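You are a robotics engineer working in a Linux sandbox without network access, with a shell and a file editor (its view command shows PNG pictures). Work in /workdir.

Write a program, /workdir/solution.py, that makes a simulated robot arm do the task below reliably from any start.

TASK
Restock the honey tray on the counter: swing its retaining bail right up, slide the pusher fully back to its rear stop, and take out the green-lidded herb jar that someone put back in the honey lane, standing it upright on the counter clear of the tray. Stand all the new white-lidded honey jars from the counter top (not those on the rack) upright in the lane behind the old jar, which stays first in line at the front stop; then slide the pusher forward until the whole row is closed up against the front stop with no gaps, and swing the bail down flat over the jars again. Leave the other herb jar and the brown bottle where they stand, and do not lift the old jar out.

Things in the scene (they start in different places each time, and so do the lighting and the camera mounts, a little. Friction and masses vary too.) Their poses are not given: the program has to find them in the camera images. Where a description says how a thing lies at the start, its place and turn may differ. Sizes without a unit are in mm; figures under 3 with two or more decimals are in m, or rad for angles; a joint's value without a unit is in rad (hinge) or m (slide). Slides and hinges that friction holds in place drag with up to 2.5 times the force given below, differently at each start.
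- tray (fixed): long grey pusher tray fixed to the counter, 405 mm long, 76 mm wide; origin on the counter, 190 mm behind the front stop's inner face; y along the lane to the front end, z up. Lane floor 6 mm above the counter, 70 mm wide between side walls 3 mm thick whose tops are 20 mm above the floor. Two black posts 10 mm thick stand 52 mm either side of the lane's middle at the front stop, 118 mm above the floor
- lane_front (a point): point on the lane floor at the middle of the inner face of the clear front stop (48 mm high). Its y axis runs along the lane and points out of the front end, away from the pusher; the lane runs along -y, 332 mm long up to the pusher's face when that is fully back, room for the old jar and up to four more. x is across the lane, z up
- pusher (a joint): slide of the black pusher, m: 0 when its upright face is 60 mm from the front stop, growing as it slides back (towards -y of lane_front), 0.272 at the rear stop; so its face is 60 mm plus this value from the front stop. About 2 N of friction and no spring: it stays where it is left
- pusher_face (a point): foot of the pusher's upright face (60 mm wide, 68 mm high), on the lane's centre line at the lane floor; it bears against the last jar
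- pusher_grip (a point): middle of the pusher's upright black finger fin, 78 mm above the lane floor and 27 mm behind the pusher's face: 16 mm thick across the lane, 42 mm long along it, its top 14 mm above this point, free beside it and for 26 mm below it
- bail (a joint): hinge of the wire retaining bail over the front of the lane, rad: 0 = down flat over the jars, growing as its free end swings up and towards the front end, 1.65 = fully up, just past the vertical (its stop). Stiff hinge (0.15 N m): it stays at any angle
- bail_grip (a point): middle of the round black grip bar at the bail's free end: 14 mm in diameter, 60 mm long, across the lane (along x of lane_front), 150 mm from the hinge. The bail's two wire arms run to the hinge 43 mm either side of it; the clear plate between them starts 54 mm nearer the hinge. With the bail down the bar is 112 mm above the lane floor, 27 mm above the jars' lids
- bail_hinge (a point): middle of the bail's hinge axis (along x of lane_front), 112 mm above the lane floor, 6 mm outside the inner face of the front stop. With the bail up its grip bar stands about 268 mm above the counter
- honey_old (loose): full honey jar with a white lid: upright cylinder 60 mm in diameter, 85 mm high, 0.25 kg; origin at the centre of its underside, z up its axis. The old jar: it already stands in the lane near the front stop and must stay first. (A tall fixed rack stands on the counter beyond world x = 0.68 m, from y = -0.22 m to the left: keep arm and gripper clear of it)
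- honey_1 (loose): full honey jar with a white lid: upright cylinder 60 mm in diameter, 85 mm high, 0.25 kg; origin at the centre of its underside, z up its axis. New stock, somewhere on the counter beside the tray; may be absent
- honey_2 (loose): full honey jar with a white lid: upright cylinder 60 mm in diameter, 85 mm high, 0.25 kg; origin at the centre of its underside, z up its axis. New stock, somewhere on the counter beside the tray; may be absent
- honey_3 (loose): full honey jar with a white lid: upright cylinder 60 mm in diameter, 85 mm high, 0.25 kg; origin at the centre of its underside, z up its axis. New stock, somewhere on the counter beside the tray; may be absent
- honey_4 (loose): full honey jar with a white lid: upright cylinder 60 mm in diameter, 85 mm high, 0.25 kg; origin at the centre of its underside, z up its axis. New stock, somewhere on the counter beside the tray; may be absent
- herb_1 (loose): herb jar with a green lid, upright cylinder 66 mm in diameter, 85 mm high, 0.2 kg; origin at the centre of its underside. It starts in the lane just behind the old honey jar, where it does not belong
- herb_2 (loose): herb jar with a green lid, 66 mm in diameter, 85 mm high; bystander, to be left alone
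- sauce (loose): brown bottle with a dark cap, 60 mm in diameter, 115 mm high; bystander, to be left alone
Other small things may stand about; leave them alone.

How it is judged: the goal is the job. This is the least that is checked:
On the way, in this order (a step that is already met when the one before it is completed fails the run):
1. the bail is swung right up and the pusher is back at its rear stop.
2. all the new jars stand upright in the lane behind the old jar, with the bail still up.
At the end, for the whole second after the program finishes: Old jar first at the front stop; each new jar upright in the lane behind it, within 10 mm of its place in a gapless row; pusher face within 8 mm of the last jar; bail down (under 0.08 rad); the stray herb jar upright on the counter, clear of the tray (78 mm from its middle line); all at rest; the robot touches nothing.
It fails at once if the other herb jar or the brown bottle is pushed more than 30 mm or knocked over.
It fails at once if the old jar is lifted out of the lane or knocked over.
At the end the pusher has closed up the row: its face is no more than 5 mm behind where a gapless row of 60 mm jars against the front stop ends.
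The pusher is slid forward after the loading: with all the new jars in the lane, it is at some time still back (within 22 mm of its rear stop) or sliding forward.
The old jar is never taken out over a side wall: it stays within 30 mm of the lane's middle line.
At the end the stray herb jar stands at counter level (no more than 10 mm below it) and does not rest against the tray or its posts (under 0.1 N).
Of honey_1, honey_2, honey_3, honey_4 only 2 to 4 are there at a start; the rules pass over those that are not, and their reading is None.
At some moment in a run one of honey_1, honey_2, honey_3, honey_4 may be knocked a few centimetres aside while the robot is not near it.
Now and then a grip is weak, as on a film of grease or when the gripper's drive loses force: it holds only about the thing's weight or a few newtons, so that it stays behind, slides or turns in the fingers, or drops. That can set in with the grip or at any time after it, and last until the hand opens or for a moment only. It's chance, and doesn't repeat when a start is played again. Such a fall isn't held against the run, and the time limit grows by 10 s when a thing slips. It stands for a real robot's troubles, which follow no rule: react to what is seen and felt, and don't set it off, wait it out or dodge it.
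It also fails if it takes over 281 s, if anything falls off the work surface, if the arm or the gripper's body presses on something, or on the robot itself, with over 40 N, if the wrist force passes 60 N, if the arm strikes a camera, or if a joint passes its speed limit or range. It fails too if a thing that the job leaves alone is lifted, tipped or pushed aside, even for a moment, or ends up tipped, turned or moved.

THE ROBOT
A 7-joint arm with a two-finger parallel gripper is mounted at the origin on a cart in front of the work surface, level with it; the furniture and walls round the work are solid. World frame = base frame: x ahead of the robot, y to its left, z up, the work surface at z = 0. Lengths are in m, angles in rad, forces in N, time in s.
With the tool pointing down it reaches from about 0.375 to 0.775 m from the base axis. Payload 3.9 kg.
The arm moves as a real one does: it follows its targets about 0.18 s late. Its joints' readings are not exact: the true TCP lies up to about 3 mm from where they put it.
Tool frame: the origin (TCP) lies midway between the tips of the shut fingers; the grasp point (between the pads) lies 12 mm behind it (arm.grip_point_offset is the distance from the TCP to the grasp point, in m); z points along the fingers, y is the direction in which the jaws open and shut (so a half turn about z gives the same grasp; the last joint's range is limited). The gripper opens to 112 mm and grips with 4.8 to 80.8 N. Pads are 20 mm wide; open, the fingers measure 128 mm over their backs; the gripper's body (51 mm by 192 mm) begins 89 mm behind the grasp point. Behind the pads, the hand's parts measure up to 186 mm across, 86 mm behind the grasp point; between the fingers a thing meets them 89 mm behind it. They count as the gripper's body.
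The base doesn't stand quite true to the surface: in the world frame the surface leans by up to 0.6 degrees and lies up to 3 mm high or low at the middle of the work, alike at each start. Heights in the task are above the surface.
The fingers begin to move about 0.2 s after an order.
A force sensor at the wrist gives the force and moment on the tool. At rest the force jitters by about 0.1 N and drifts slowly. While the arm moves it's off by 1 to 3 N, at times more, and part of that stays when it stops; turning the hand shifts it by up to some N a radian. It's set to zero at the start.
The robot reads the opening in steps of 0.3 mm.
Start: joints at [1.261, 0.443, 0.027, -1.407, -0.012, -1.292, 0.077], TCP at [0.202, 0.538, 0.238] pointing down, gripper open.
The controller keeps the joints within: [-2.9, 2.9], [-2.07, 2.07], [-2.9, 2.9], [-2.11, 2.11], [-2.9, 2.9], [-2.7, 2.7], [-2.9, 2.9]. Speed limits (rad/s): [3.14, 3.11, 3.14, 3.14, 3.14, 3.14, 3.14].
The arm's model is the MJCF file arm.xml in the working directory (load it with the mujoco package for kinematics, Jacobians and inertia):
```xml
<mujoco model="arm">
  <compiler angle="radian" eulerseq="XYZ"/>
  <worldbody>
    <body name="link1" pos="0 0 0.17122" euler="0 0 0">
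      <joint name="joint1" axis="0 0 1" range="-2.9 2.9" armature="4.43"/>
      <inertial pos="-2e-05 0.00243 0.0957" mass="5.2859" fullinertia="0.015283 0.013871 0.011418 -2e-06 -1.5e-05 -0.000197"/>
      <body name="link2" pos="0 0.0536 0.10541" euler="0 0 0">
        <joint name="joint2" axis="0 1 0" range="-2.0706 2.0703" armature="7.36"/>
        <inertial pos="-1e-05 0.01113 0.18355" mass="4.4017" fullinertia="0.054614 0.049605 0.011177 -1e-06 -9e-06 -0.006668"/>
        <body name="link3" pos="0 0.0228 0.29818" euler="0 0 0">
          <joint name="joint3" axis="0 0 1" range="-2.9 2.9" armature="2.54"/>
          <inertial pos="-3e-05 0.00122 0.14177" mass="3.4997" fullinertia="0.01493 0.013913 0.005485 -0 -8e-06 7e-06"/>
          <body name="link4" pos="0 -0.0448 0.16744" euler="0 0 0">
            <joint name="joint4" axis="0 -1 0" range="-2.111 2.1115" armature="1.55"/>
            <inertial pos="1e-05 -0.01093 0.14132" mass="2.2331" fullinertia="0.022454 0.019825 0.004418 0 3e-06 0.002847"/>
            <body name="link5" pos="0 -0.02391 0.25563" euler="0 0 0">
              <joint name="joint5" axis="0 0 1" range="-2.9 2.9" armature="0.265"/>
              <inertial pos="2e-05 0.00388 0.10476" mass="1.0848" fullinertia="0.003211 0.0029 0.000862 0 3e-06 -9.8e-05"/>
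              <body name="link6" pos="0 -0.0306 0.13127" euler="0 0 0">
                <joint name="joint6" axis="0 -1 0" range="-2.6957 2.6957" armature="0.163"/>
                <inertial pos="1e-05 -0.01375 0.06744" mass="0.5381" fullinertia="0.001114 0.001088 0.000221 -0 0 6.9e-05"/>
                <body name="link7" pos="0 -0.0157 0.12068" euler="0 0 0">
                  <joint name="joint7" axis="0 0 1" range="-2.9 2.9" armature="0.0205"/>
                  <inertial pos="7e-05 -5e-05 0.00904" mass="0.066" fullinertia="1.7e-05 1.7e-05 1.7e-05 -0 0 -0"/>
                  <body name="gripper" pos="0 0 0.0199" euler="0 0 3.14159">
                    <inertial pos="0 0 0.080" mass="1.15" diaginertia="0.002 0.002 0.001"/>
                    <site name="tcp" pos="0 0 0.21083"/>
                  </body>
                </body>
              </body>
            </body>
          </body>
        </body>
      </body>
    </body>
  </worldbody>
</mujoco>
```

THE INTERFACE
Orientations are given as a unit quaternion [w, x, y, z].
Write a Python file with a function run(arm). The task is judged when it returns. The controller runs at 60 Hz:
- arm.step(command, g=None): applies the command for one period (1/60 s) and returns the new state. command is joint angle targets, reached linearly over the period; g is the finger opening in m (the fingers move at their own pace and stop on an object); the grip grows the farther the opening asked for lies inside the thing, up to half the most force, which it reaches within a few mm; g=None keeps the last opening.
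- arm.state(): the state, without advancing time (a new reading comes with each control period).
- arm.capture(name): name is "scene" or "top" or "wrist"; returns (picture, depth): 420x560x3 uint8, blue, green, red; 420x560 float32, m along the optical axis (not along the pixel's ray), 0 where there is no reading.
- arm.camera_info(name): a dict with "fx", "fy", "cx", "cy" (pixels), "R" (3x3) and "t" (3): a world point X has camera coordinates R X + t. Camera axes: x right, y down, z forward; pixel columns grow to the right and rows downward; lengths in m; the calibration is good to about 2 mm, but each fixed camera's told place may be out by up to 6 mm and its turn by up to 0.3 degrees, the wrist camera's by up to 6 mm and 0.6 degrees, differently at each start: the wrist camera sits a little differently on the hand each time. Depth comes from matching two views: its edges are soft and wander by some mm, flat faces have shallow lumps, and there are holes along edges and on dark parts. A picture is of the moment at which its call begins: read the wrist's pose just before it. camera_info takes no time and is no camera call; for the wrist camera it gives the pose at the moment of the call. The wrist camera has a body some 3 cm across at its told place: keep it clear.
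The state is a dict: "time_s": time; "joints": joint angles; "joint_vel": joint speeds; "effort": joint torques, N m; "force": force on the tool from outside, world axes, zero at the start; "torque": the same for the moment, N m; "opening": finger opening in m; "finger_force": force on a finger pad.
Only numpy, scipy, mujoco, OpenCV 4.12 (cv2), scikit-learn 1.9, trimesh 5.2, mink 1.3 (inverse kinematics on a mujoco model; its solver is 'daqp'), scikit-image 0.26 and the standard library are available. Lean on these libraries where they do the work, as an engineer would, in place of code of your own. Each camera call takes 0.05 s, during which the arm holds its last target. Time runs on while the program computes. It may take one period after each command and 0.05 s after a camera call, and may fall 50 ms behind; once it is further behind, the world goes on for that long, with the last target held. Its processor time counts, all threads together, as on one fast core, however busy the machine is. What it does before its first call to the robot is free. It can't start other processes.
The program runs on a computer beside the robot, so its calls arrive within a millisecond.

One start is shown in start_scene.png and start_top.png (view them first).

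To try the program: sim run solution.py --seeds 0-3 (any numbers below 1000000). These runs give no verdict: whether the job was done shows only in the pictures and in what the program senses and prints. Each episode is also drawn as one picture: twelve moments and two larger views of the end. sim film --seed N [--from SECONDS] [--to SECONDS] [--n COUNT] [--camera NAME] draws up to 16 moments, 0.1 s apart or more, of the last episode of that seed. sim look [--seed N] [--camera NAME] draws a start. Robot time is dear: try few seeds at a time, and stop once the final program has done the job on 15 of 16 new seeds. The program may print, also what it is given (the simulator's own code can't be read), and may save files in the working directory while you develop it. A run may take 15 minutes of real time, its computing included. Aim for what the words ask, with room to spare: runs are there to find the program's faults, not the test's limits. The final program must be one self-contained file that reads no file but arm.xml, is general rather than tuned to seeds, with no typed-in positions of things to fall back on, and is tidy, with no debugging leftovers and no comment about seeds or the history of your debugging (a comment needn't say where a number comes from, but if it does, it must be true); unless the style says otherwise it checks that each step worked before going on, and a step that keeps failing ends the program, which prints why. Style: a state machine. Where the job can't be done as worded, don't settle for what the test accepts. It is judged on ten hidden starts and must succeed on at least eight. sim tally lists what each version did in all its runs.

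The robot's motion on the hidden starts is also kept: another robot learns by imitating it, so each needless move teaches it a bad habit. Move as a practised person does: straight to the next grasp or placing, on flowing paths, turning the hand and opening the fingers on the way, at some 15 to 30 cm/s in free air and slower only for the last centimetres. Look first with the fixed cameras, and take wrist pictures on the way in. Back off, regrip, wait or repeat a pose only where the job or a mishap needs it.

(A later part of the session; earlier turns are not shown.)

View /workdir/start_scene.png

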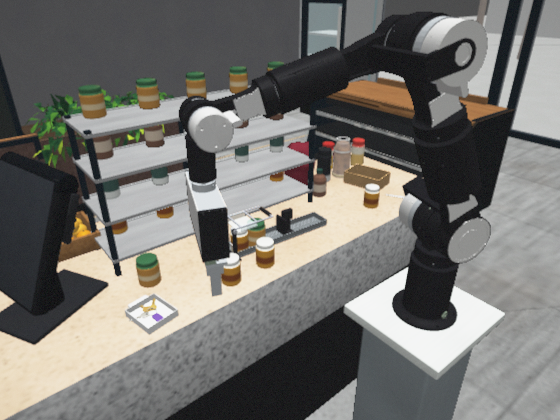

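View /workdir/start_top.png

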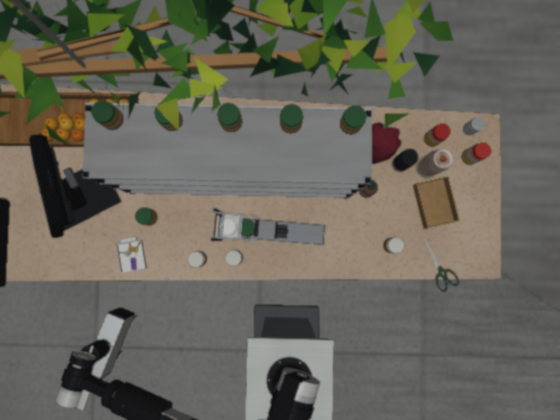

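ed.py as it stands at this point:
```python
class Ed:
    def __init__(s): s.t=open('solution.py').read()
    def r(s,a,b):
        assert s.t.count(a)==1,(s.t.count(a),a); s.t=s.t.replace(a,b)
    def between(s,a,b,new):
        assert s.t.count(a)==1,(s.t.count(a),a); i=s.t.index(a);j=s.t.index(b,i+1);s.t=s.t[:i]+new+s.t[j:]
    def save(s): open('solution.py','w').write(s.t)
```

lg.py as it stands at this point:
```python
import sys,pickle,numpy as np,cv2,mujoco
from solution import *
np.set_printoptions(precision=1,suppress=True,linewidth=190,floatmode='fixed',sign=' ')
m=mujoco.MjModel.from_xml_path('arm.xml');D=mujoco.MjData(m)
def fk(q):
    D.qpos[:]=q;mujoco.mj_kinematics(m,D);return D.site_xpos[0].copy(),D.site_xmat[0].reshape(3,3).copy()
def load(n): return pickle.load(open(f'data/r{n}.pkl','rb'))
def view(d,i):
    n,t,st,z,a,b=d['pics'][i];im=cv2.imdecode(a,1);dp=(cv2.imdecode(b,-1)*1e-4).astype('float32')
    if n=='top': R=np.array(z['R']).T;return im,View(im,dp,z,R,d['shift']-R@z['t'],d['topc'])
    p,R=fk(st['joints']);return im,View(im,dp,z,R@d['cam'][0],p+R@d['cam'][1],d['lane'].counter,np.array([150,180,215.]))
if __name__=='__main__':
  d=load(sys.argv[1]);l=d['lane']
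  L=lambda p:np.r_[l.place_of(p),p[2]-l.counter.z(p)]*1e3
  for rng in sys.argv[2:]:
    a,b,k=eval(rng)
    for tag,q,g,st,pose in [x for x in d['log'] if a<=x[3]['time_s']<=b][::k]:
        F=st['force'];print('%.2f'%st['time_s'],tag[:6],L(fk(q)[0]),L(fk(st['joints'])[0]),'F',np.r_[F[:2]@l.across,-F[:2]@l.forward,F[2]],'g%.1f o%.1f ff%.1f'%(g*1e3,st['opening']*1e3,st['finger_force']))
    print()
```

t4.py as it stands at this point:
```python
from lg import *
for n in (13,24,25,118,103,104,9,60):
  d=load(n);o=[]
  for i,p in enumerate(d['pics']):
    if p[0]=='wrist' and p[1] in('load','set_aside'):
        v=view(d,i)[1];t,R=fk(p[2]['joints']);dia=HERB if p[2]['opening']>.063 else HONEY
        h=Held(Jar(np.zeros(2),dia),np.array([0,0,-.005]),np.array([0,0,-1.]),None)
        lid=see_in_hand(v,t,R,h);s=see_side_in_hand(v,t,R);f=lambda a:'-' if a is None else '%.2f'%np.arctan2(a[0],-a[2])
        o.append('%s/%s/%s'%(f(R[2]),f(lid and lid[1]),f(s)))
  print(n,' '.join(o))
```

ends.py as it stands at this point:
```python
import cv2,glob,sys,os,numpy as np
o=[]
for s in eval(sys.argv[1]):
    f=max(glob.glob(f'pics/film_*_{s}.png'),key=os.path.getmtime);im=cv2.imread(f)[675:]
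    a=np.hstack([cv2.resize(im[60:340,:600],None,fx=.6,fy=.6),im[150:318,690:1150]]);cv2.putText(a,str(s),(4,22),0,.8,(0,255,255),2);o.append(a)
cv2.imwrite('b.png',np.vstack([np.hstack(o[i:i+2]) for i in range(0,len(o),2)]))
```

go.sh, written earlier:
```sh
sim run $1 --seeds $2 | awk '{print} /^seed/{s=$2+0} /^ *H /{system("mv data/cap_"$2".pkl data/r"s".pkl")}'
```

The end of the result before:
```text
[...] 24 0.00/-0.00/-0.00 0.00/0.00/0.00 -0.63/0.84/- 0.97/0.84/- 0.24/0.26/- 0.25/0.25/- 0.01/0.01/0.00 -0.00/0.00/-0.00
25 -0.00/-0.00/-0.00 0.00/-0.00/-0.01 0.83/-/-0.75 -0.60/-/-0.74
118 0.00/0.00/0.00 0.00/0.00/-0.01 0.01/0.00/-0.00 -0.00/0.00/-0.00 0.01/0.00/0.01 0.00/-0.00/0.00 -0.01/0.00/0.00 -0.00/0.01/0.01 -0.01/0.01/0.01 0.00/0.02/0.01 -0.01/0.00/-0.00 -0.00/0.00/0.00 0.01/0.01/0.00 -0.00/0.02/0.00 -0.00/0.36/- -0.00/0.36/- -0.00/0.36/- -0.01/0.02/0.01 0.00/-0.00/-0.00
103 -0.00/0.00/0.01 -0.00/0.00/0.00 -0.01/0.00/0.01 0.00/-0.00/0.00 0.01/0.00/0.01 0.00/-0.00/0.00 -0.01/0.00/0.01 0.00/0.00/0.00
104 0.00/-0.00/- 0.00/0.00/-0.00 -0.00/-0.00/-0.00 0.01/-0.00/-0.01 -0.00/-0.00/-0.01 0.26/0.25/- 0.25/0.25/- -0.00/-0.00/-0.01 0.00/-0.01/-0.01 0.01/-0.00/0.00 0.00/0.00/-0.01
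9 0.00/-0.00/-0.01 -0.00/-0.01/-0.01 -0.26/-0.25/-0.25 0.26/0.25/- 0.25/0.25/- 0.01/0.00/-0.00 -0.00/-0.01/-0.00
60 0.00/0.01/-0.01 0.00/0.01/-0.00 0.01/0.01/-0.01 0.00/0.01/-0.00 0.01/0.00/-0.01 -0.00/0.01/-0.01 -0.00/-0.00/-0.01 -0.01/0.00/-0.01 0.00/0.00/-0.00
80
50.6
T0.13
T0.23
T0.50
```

```bash
cd /workdir && cat > e.py <<'EOF'
from ed import Ed
e=Ed()
e.r('''        if lid is None:
            axis = see_side_in_hand(view, *self.robot.tool())
            if axis is not None and np.linalg.norm(axis - held.axis) > 0.15:
                held.axis = axis
        else:
''','''        side = see_side_in_hand(view, *self.robot.tool())
        if side is not None and (lid is None or np.linalg.norm(side - lid[1]) > 0.15):
            if np.linalg.norm(side - held.axis) > 0.07:
                held.axis = side
        elif lid is not None:
''')
e.save()
EOF
python e.py; sh go.sh dev.py 118 | cut -c1-1500; cat > t4.py <<'EOF'
from lg import *
d=load(118);l=d['lane'];L=lambda p:np.r_[l.place_of(p),p[2]-l.counter.z(p)]*1e3
prev=None
for tag,q,g,st,pose in d['log']:
    a=L(fk(st['joints'])[0])
    if tag=='load' and prev is not None:
        for z in (129,112,64):
            if prev[2]>z>=a[2]: print('%.2f'%st['time_s'],z,a)
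    prev=a
EOF
python t4.py
```

```text
seed 118: ran (73.99 s, 0.71 s of it while the program computed)
  peaks (forces smoothed over 0.04 s; joint_speed as a share of its limit): {'wrist_N': 29.32, 'joint_speed': 0.46}
  printed:
    53.8 s: the grip is weak
    done: bail at 0.013 rad, pusher face at 0.2995 m, 4 new jars
    raise_bail 0.0-6.4 F18 corr[ 0.5  0.2 -1.7] stop1 x0.8 b-17.8 z254.4 | pull_pusher 6.4-11.9 F20 corr[ 0.2 -0.   0. ] stop1 x0.8 b358.4 z74.3 | pick 11.9-14.5 F14 corr[-0.7  0.2  0.6] | set_aside 14.5-17.6 F12 ff40.4 dz1.6 | pick 17.6-20.4 F11 corr[0.4 0.3 2.2] | load 20.4-24.1 F16 ff40.4 dz0.5 | pick 24.1-27.1 F13 corr[-3.7  1.1 -0.9] | set_aside 27.1-31.5 F12 ff40.4 dz0.5 | pick 31.5-33.8 F11 corr[0.7 0.9 0.4] | load 33.8-36.7 F18 ff40.4 dz0.3 | pick 36.7-39.2 F16 corr[-1.7 -1.   0.1] | load 39.2-42.7 F18 ff40.4 dz1.1 | pick 42.7-45.9 F16 corr[ 1.1 -0.9  2.7] | load 45.9-49.3 F19 ff40.4 dz1.1 | pick 49.3-53.1 F18 corr[-2.6 -0.1 -1.9] | load 53.1-54.2 F4 ff10.1 dz23.9 | regrip 54.2-55.6 F2 | load 55.6-60.2 F18 ff40.4 dz1.6 | close_row 60.2-64.3 F31 corr[ 0.1 -0.   0. ] stop1 x0.8 b326.3 z74.7 | lower_bail 64.3-71.1 F15 corr[0. 0. 0.] stop1 x-0.7 b144.1 z103.1 | inspect 71.1-72.3 F16
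    H e5b1e2
seed 118 drawn, picture: /workdir/pics/film_135_118.png
1 run
23.02 129 [   8.1  161.5  123.5]
23.12 112 [   4.3  146.1  110.1]
23.49 64 [   1.1  112.9   63.0]
36.04 64 [   1.5  105.5   63.6]
41.67 129 [   1.8  175.6  126.5]
41.76 112 [   1.5  174.6  111.4]
42.11 64 [   1.1  166.4   63.7]
48.23 129 [  16.4  261.2  125.5]
48.36 112 [   6.4  245.0  110.6]
48.74 64 [   1.6  228.4   63.6]
59.19 129 [   1.5  289.5  127.7]
59.29 112 [   2.0  289.6  109.2]
59.64 64 [   1.1  289.5   62.8]
```

```bash
cd /workdir && cat > e.py <<'EOF'
from ed import Ed
e=Ed()
e.r("return FACE_REAR - 0.016 - HONEY / 2","return FACE_REAR - 0.018 - HONEY / 2")
e.r('''        if lane.place_of(robot.pose)[1] < entry or self.face - entry < HONEY:
            # The lagging arm cuts corners, so the jar is lined up with its place above the row's lids.
            places.insert(0, (min(entry + 0.01, self.face - HONEY / 2 - 0.008), JAR_HEIGHT + 0.025))
''','''        # The lagging arm cuts corners, so a jar that passes over the row, or close by the pusher,
        # is lined up with its place while still above them.
        if lane.place_of(robot.pose)[1] < entry:
            places.insert(0, (min(entry + 0.01, self.face - HONEY / 2 - 0.006), JAR_HEIGHT + 0.025))
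        elif self.face - entry < HONEY:
            places.insert(0, (entry, JAR_HEIGHT + 0.025))
''')
e.save()
EOF
python e.py; awk 'length>112' solution.py; sim run solution.py --seeds 124-127 | grep -v drawn; sim run solution.py --seeds 128-131 | grep -v drawn; python ends.py "range(124,132)"
```

View /workdir/b.png

```text
seed 124: ran (62.99 s, 0.16 s of it while the program computed)
  peaks (forces smoothed over 0.04 s; joint_speed as a share of its limit): {'wrist_N': 32.59, 'joint_speed': 0.53}
  printed:
    16.7 s: the grip is weak
    17.2 s, set_aside: it slipped out of the fingers
    done: bail at 0.007 rad, pusher face at 0.2377 m, 3 new jars
seed 125: ran (57.43 s, 0.13 s of it while the program computed)
  peaks (forces smoothed over 0.04 s; joint_speed as a share of its limit): {'wrist_N': 28.93, 'joint_speed': 0.36}
  printed:
    done: bail at 0.010 rad, pusher face at 0.2968 m, 4 new jars
seed 126: ran (50.83 s, 0.21 s of it while the program computed)
  peaks (forces smoothed over 0.04 s; joint_speed as a share of its limit): {'wrist_N': 30.61, 'joint_speed': 0.29}
  printed:
    done: bail at 0.009 rad, pusher face at 0.1789 m, 2 new jars
seed 127: ran (47.66 s, 0.29 s of it while the program computed)
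  peaks (forces smoothed over 0.04 s; joint_speed as a share of its limit): {'wrist_N': 26.27, 'joint_speed': 0.31}
  printed:
    done: bail at 0.008 rad, pusher face at 0.1783 m, 2 new jars
4 run
seed 128: ran (49.01 s, 0.34 s of it while the program computed)
  peaks (forces smoothed over 0.04 s; joint_speed as a share of its limit): {'wrist_N': 25.9, 'joint_speed': 0.33}
  printed:
    15.1 s: the grip is weak
    done: bail at 0.013 rad, pusher face at 0.1788 m, 2 new jars
seed 129: ran (60.9 s, 0.47 s of it while the program computed)
  peaks (forces smoothed over 0.04 s; joint_speed as a share of its limit): {'wrist_N': 38.97, 'joint_speed': 0.38}
  printed:
    done: bail at 0.010 rad, pusher face at 0.2986 m, 4 new jars
seed 130: ran (59.15 s, 0.23 s of it while the program computed)
  peaks (forces smoothed over 0.04 s; joint_speed as a share of its limit): {'wrist_N': 25.95, 'joint_speed': 0.36}
  printed:
    done: bail at 0.009 rad, pusher face at 0.2981 m, 4 new jars
seed 131: ran (52.97 s, 0.15 s of it while the program computed)
  peaks (forces smoothed over 0.04 s; joint_speed as a share of its limit): {'wrist_N': 30.63, 'joint_speed': 0.39}
  printed:
    done: bail at 0.006 rad, pusher face at 0.2378 m, 3 new jars
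4 run
```

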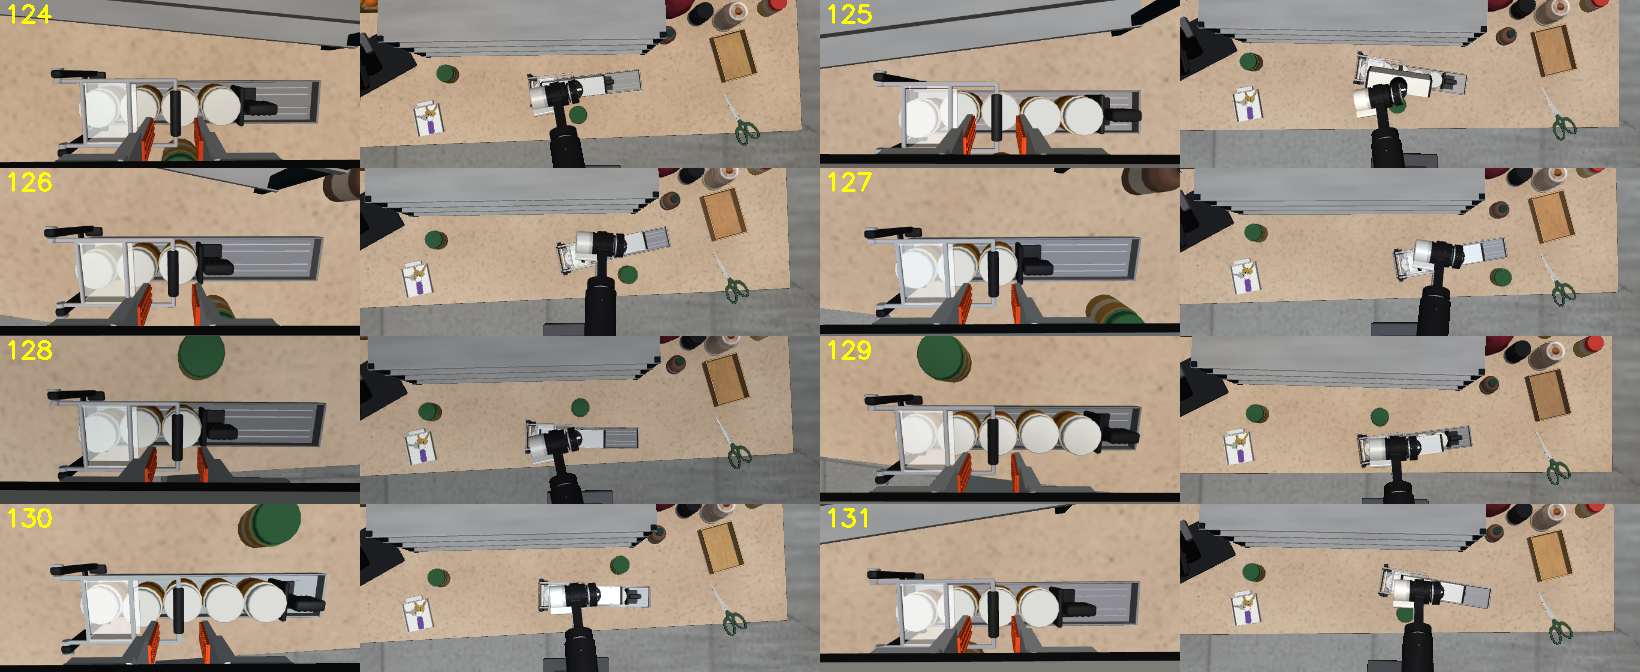

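```bash
cd /workdir && sim run solution.py --seeds 132-135 | grep -v drawn; sim run solution.py --seeds 136-139 | grep -v drawn; python ends.py "range(132,140)"; sim tally | tail -14
```

View /workdir/b.png

```text
seed 132: ran (47.52 s, 0.28 s of it while the program computed)
  peaks (forces smoothed over 0.04 s; joint_speed as a share of its limit): {'wrist_N': 31.03, 'joint_speed': 0.39}
  printed:
    done: bail at 0.014 rad, pusher face at 0.1795 m, 2 new jars
seed 133: ran (53.49 s, 0.23 s of it while the program computed)
  peaks (forces smoothed over 0.04 s; joint_speed as a share of its limit): {'wrist_N': 28.33, 'joint_speed': 0.44}
  printed:
    done: bail at 0.014 rad, pusher face at 0.2387 m, 3 new jars
seed 134: ran (47.83 s, 0.16 s of it while the program computed)
  peaks (forces smoothed over 0.04 s; joint_speed as a share of its limit): {'wrist_N': 33.58, 'joint_speed': 0.32}
  printed:
    done: bail at 0.011 rad, pusher face at 0.1765 m, 2 new jars
seed 135: ran (55.55 s, 0.43 s of it while the program computed)
  peaks (forces smoothed over 0.04 s; joint_speed as a share of its limit): {'wrist_N': 36.39, 'joint_speed': 0.5}
  printed:
    done: bail at 0.009 rad, pusher face at 0.2353 m, 3 new jars
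4 run
seed 136: ran (46.13 s, 0.2 s of it while the program computed)
  peaks (forces smoothed over 0.04 s; joint_speed as a share of its limit): {'wrist_N': 30.21, 'joint_speed': 0.31}
  printed:
    done: bail at 0.010 rad, pusher face at 0.1794 m, 2 new jars
seed 137: ran (48.67 s, 0.15 s of it while the program computed)
  peaks (forces smoothed over 0.04 s; joint_speed as a share of its limit): {'wrist_N': 28.65, 'joint_speed': 0.31}
  printed:
    28.3 s: the grip is weak
    done: bail at 0.010 rad, pusher face at 0.1783 m, 2 new jars
seed 138: ran (70.8 s, 0.2 s of it while the program computed)
  peaks (forces smoothed over 0.04 s; joint_speed as a share of its limit): {'wrist_N': 41.23, 'joint_speed': 0.29}
  printed:
    46.0 s, close_row: it binds
    50.7 s, close_row: it binds
    55.4 s, close_row: it binds
    60.1 s, close_row: it binds
    64.8 s, close_row: it binds
    69.5 s, close_row: it binds
    stopped: close_row keeps failing: it binds
seed 139: ran (60.22 s, 0.25 s of it while the program computed)
  peaks (forces smoothed over 0.04 s; joint_speed as a share of its limit): {'wrist_N': 24.89, 'joint_speed': 0.34}
  printed:
    done: bail at 0.012 rad, pusher face at 0.2998 m, 4 new jars
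4 run
versions 1-5: 86 runs
version 6, dev3.py: 1 runs, on seeds 0; peak wrist force 16 N, highest fall 0 mm, largest shift of a thing to be left alone 0 mm
version 7, dev.py: 3 runs, on seeds 0-2; peak wrist force 38 N, highest fall 0 mm, largest shift of a thing to be left alone 0 mm
version 8, dev.py: 13 runs, on seeds 0,9,13,25,50,60,100,103-104,118; peak wrist force 35 N, highest fall 0 mm, largest shift of a thing to be left alone 0 mm
version 9, dev4.py: 4 runs, on seeds 24-25; peak wrist force 36 N, highest fall 12 mm, largest shift of a thing to be left alone 0 mm
version 10, dev5.py: 1 runs, on seeds 9; peak wrist force 24 N, highest fall 798 mm, largest shift of a thing to be left alone 0 mm
version 11, dev4.py: 1 runs, on seeds 24; peak wrist force 30 N, highest fall 6 mm, largest shift of a thing to be left alone 0 mm
version 12, dev5.py: 1 runs, on seeds 65; peak wrist force 34 N, highest fall 0 mm, largest shift of a thing to be left alone 0 mm
version 13, solution.py: 4 runs, on seeds 100-103; peak wrist force 55 N, highest fall 0 mm, largest shift of a thing to be left alone 0 mm
version 14, dev2.py: 1 runs, on seeds 100; peak wrist force 29 N, highest fall 0 mm, largest shift of a thing to be left alone 0 mm
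version 15, solution.py: 4 runs, on seeds 104-107; peak wrist force 63 N, highest fall 0 mm, largest shift of a thing to be left alone 0 mm
version 16, solution.py: 16 runs, on seeds 108-123; peak wrist force 40 N, highest fall 0 mm, largest shift of a thing to be left alone 0 mm
version 17, solution.py as it stands: 16 runs, on seeds 124-139; peak wrist force 41 N, highest fall 0 mm, largest shift of a thing to be left alone 0 mm
```

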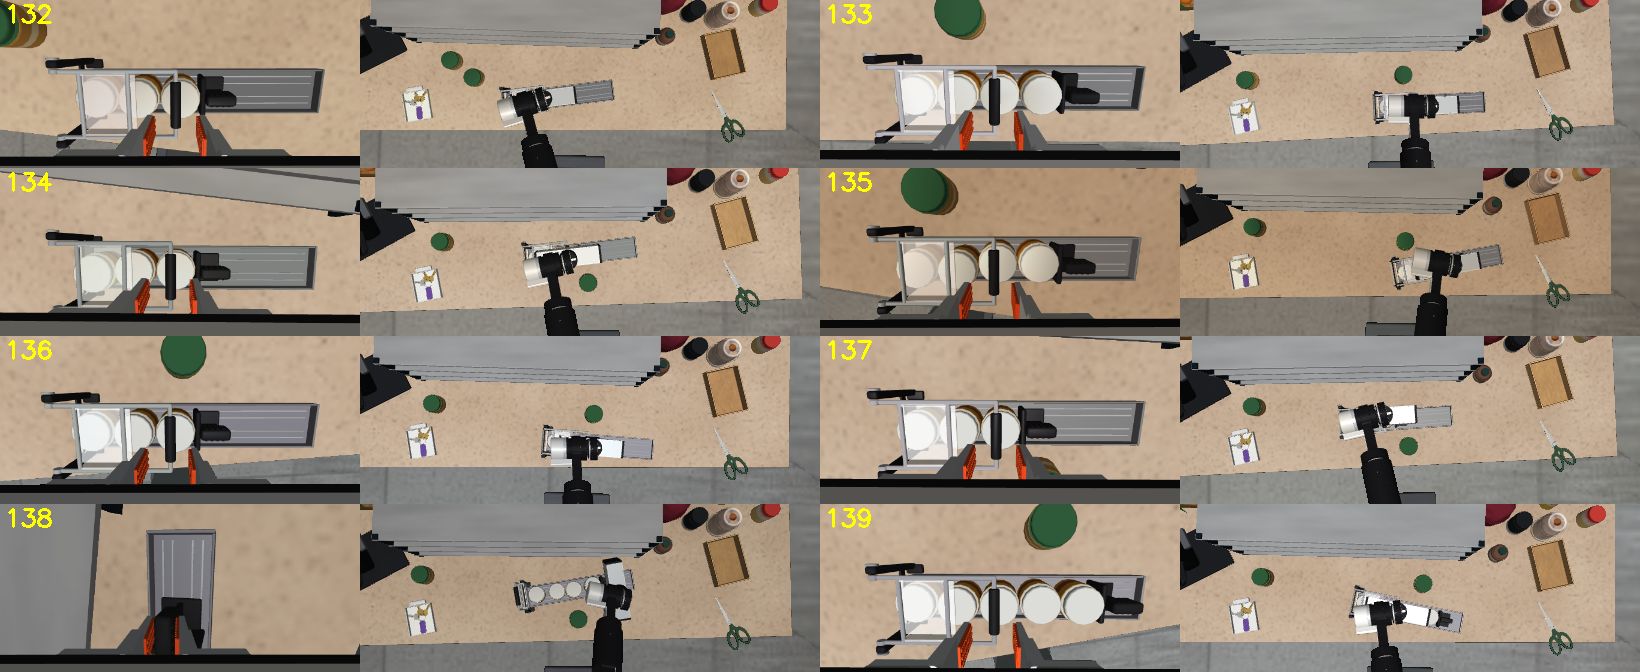

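```bash
cd /workdir && python -m py_compile solution.py && grep -nic "seed[ 0-9]\|debug\|TODO" solution.py; grep -n "open(\|from_xml\|^import\|^from" solution.py; sim tally | tail -1
```

```text
0
11:import itertools
12:from collections import Counter, deque
13:from dataclasses import dataclass, field
15:import cv2
16:import mink
17:import mujoco
18:import numpy as np
19:from scipy import ndimage
20:from scipy.interpolate import interp1d
21:from scipy.optimize import least_squares
22:from scipy.spatial import cKDTree
23:from scipy.spatial.transform import Rotation
24:from scipy.stats import theilslopes
727:        model = mujoco.MjModel.from_xml_path("arm.xml")
version 17, solution.py as it stands: 16 runs, on seeds 124-139; peak wrist force 41 N, highest fall 0 mm, largest shift of a thing to be left alone 0 mm
```

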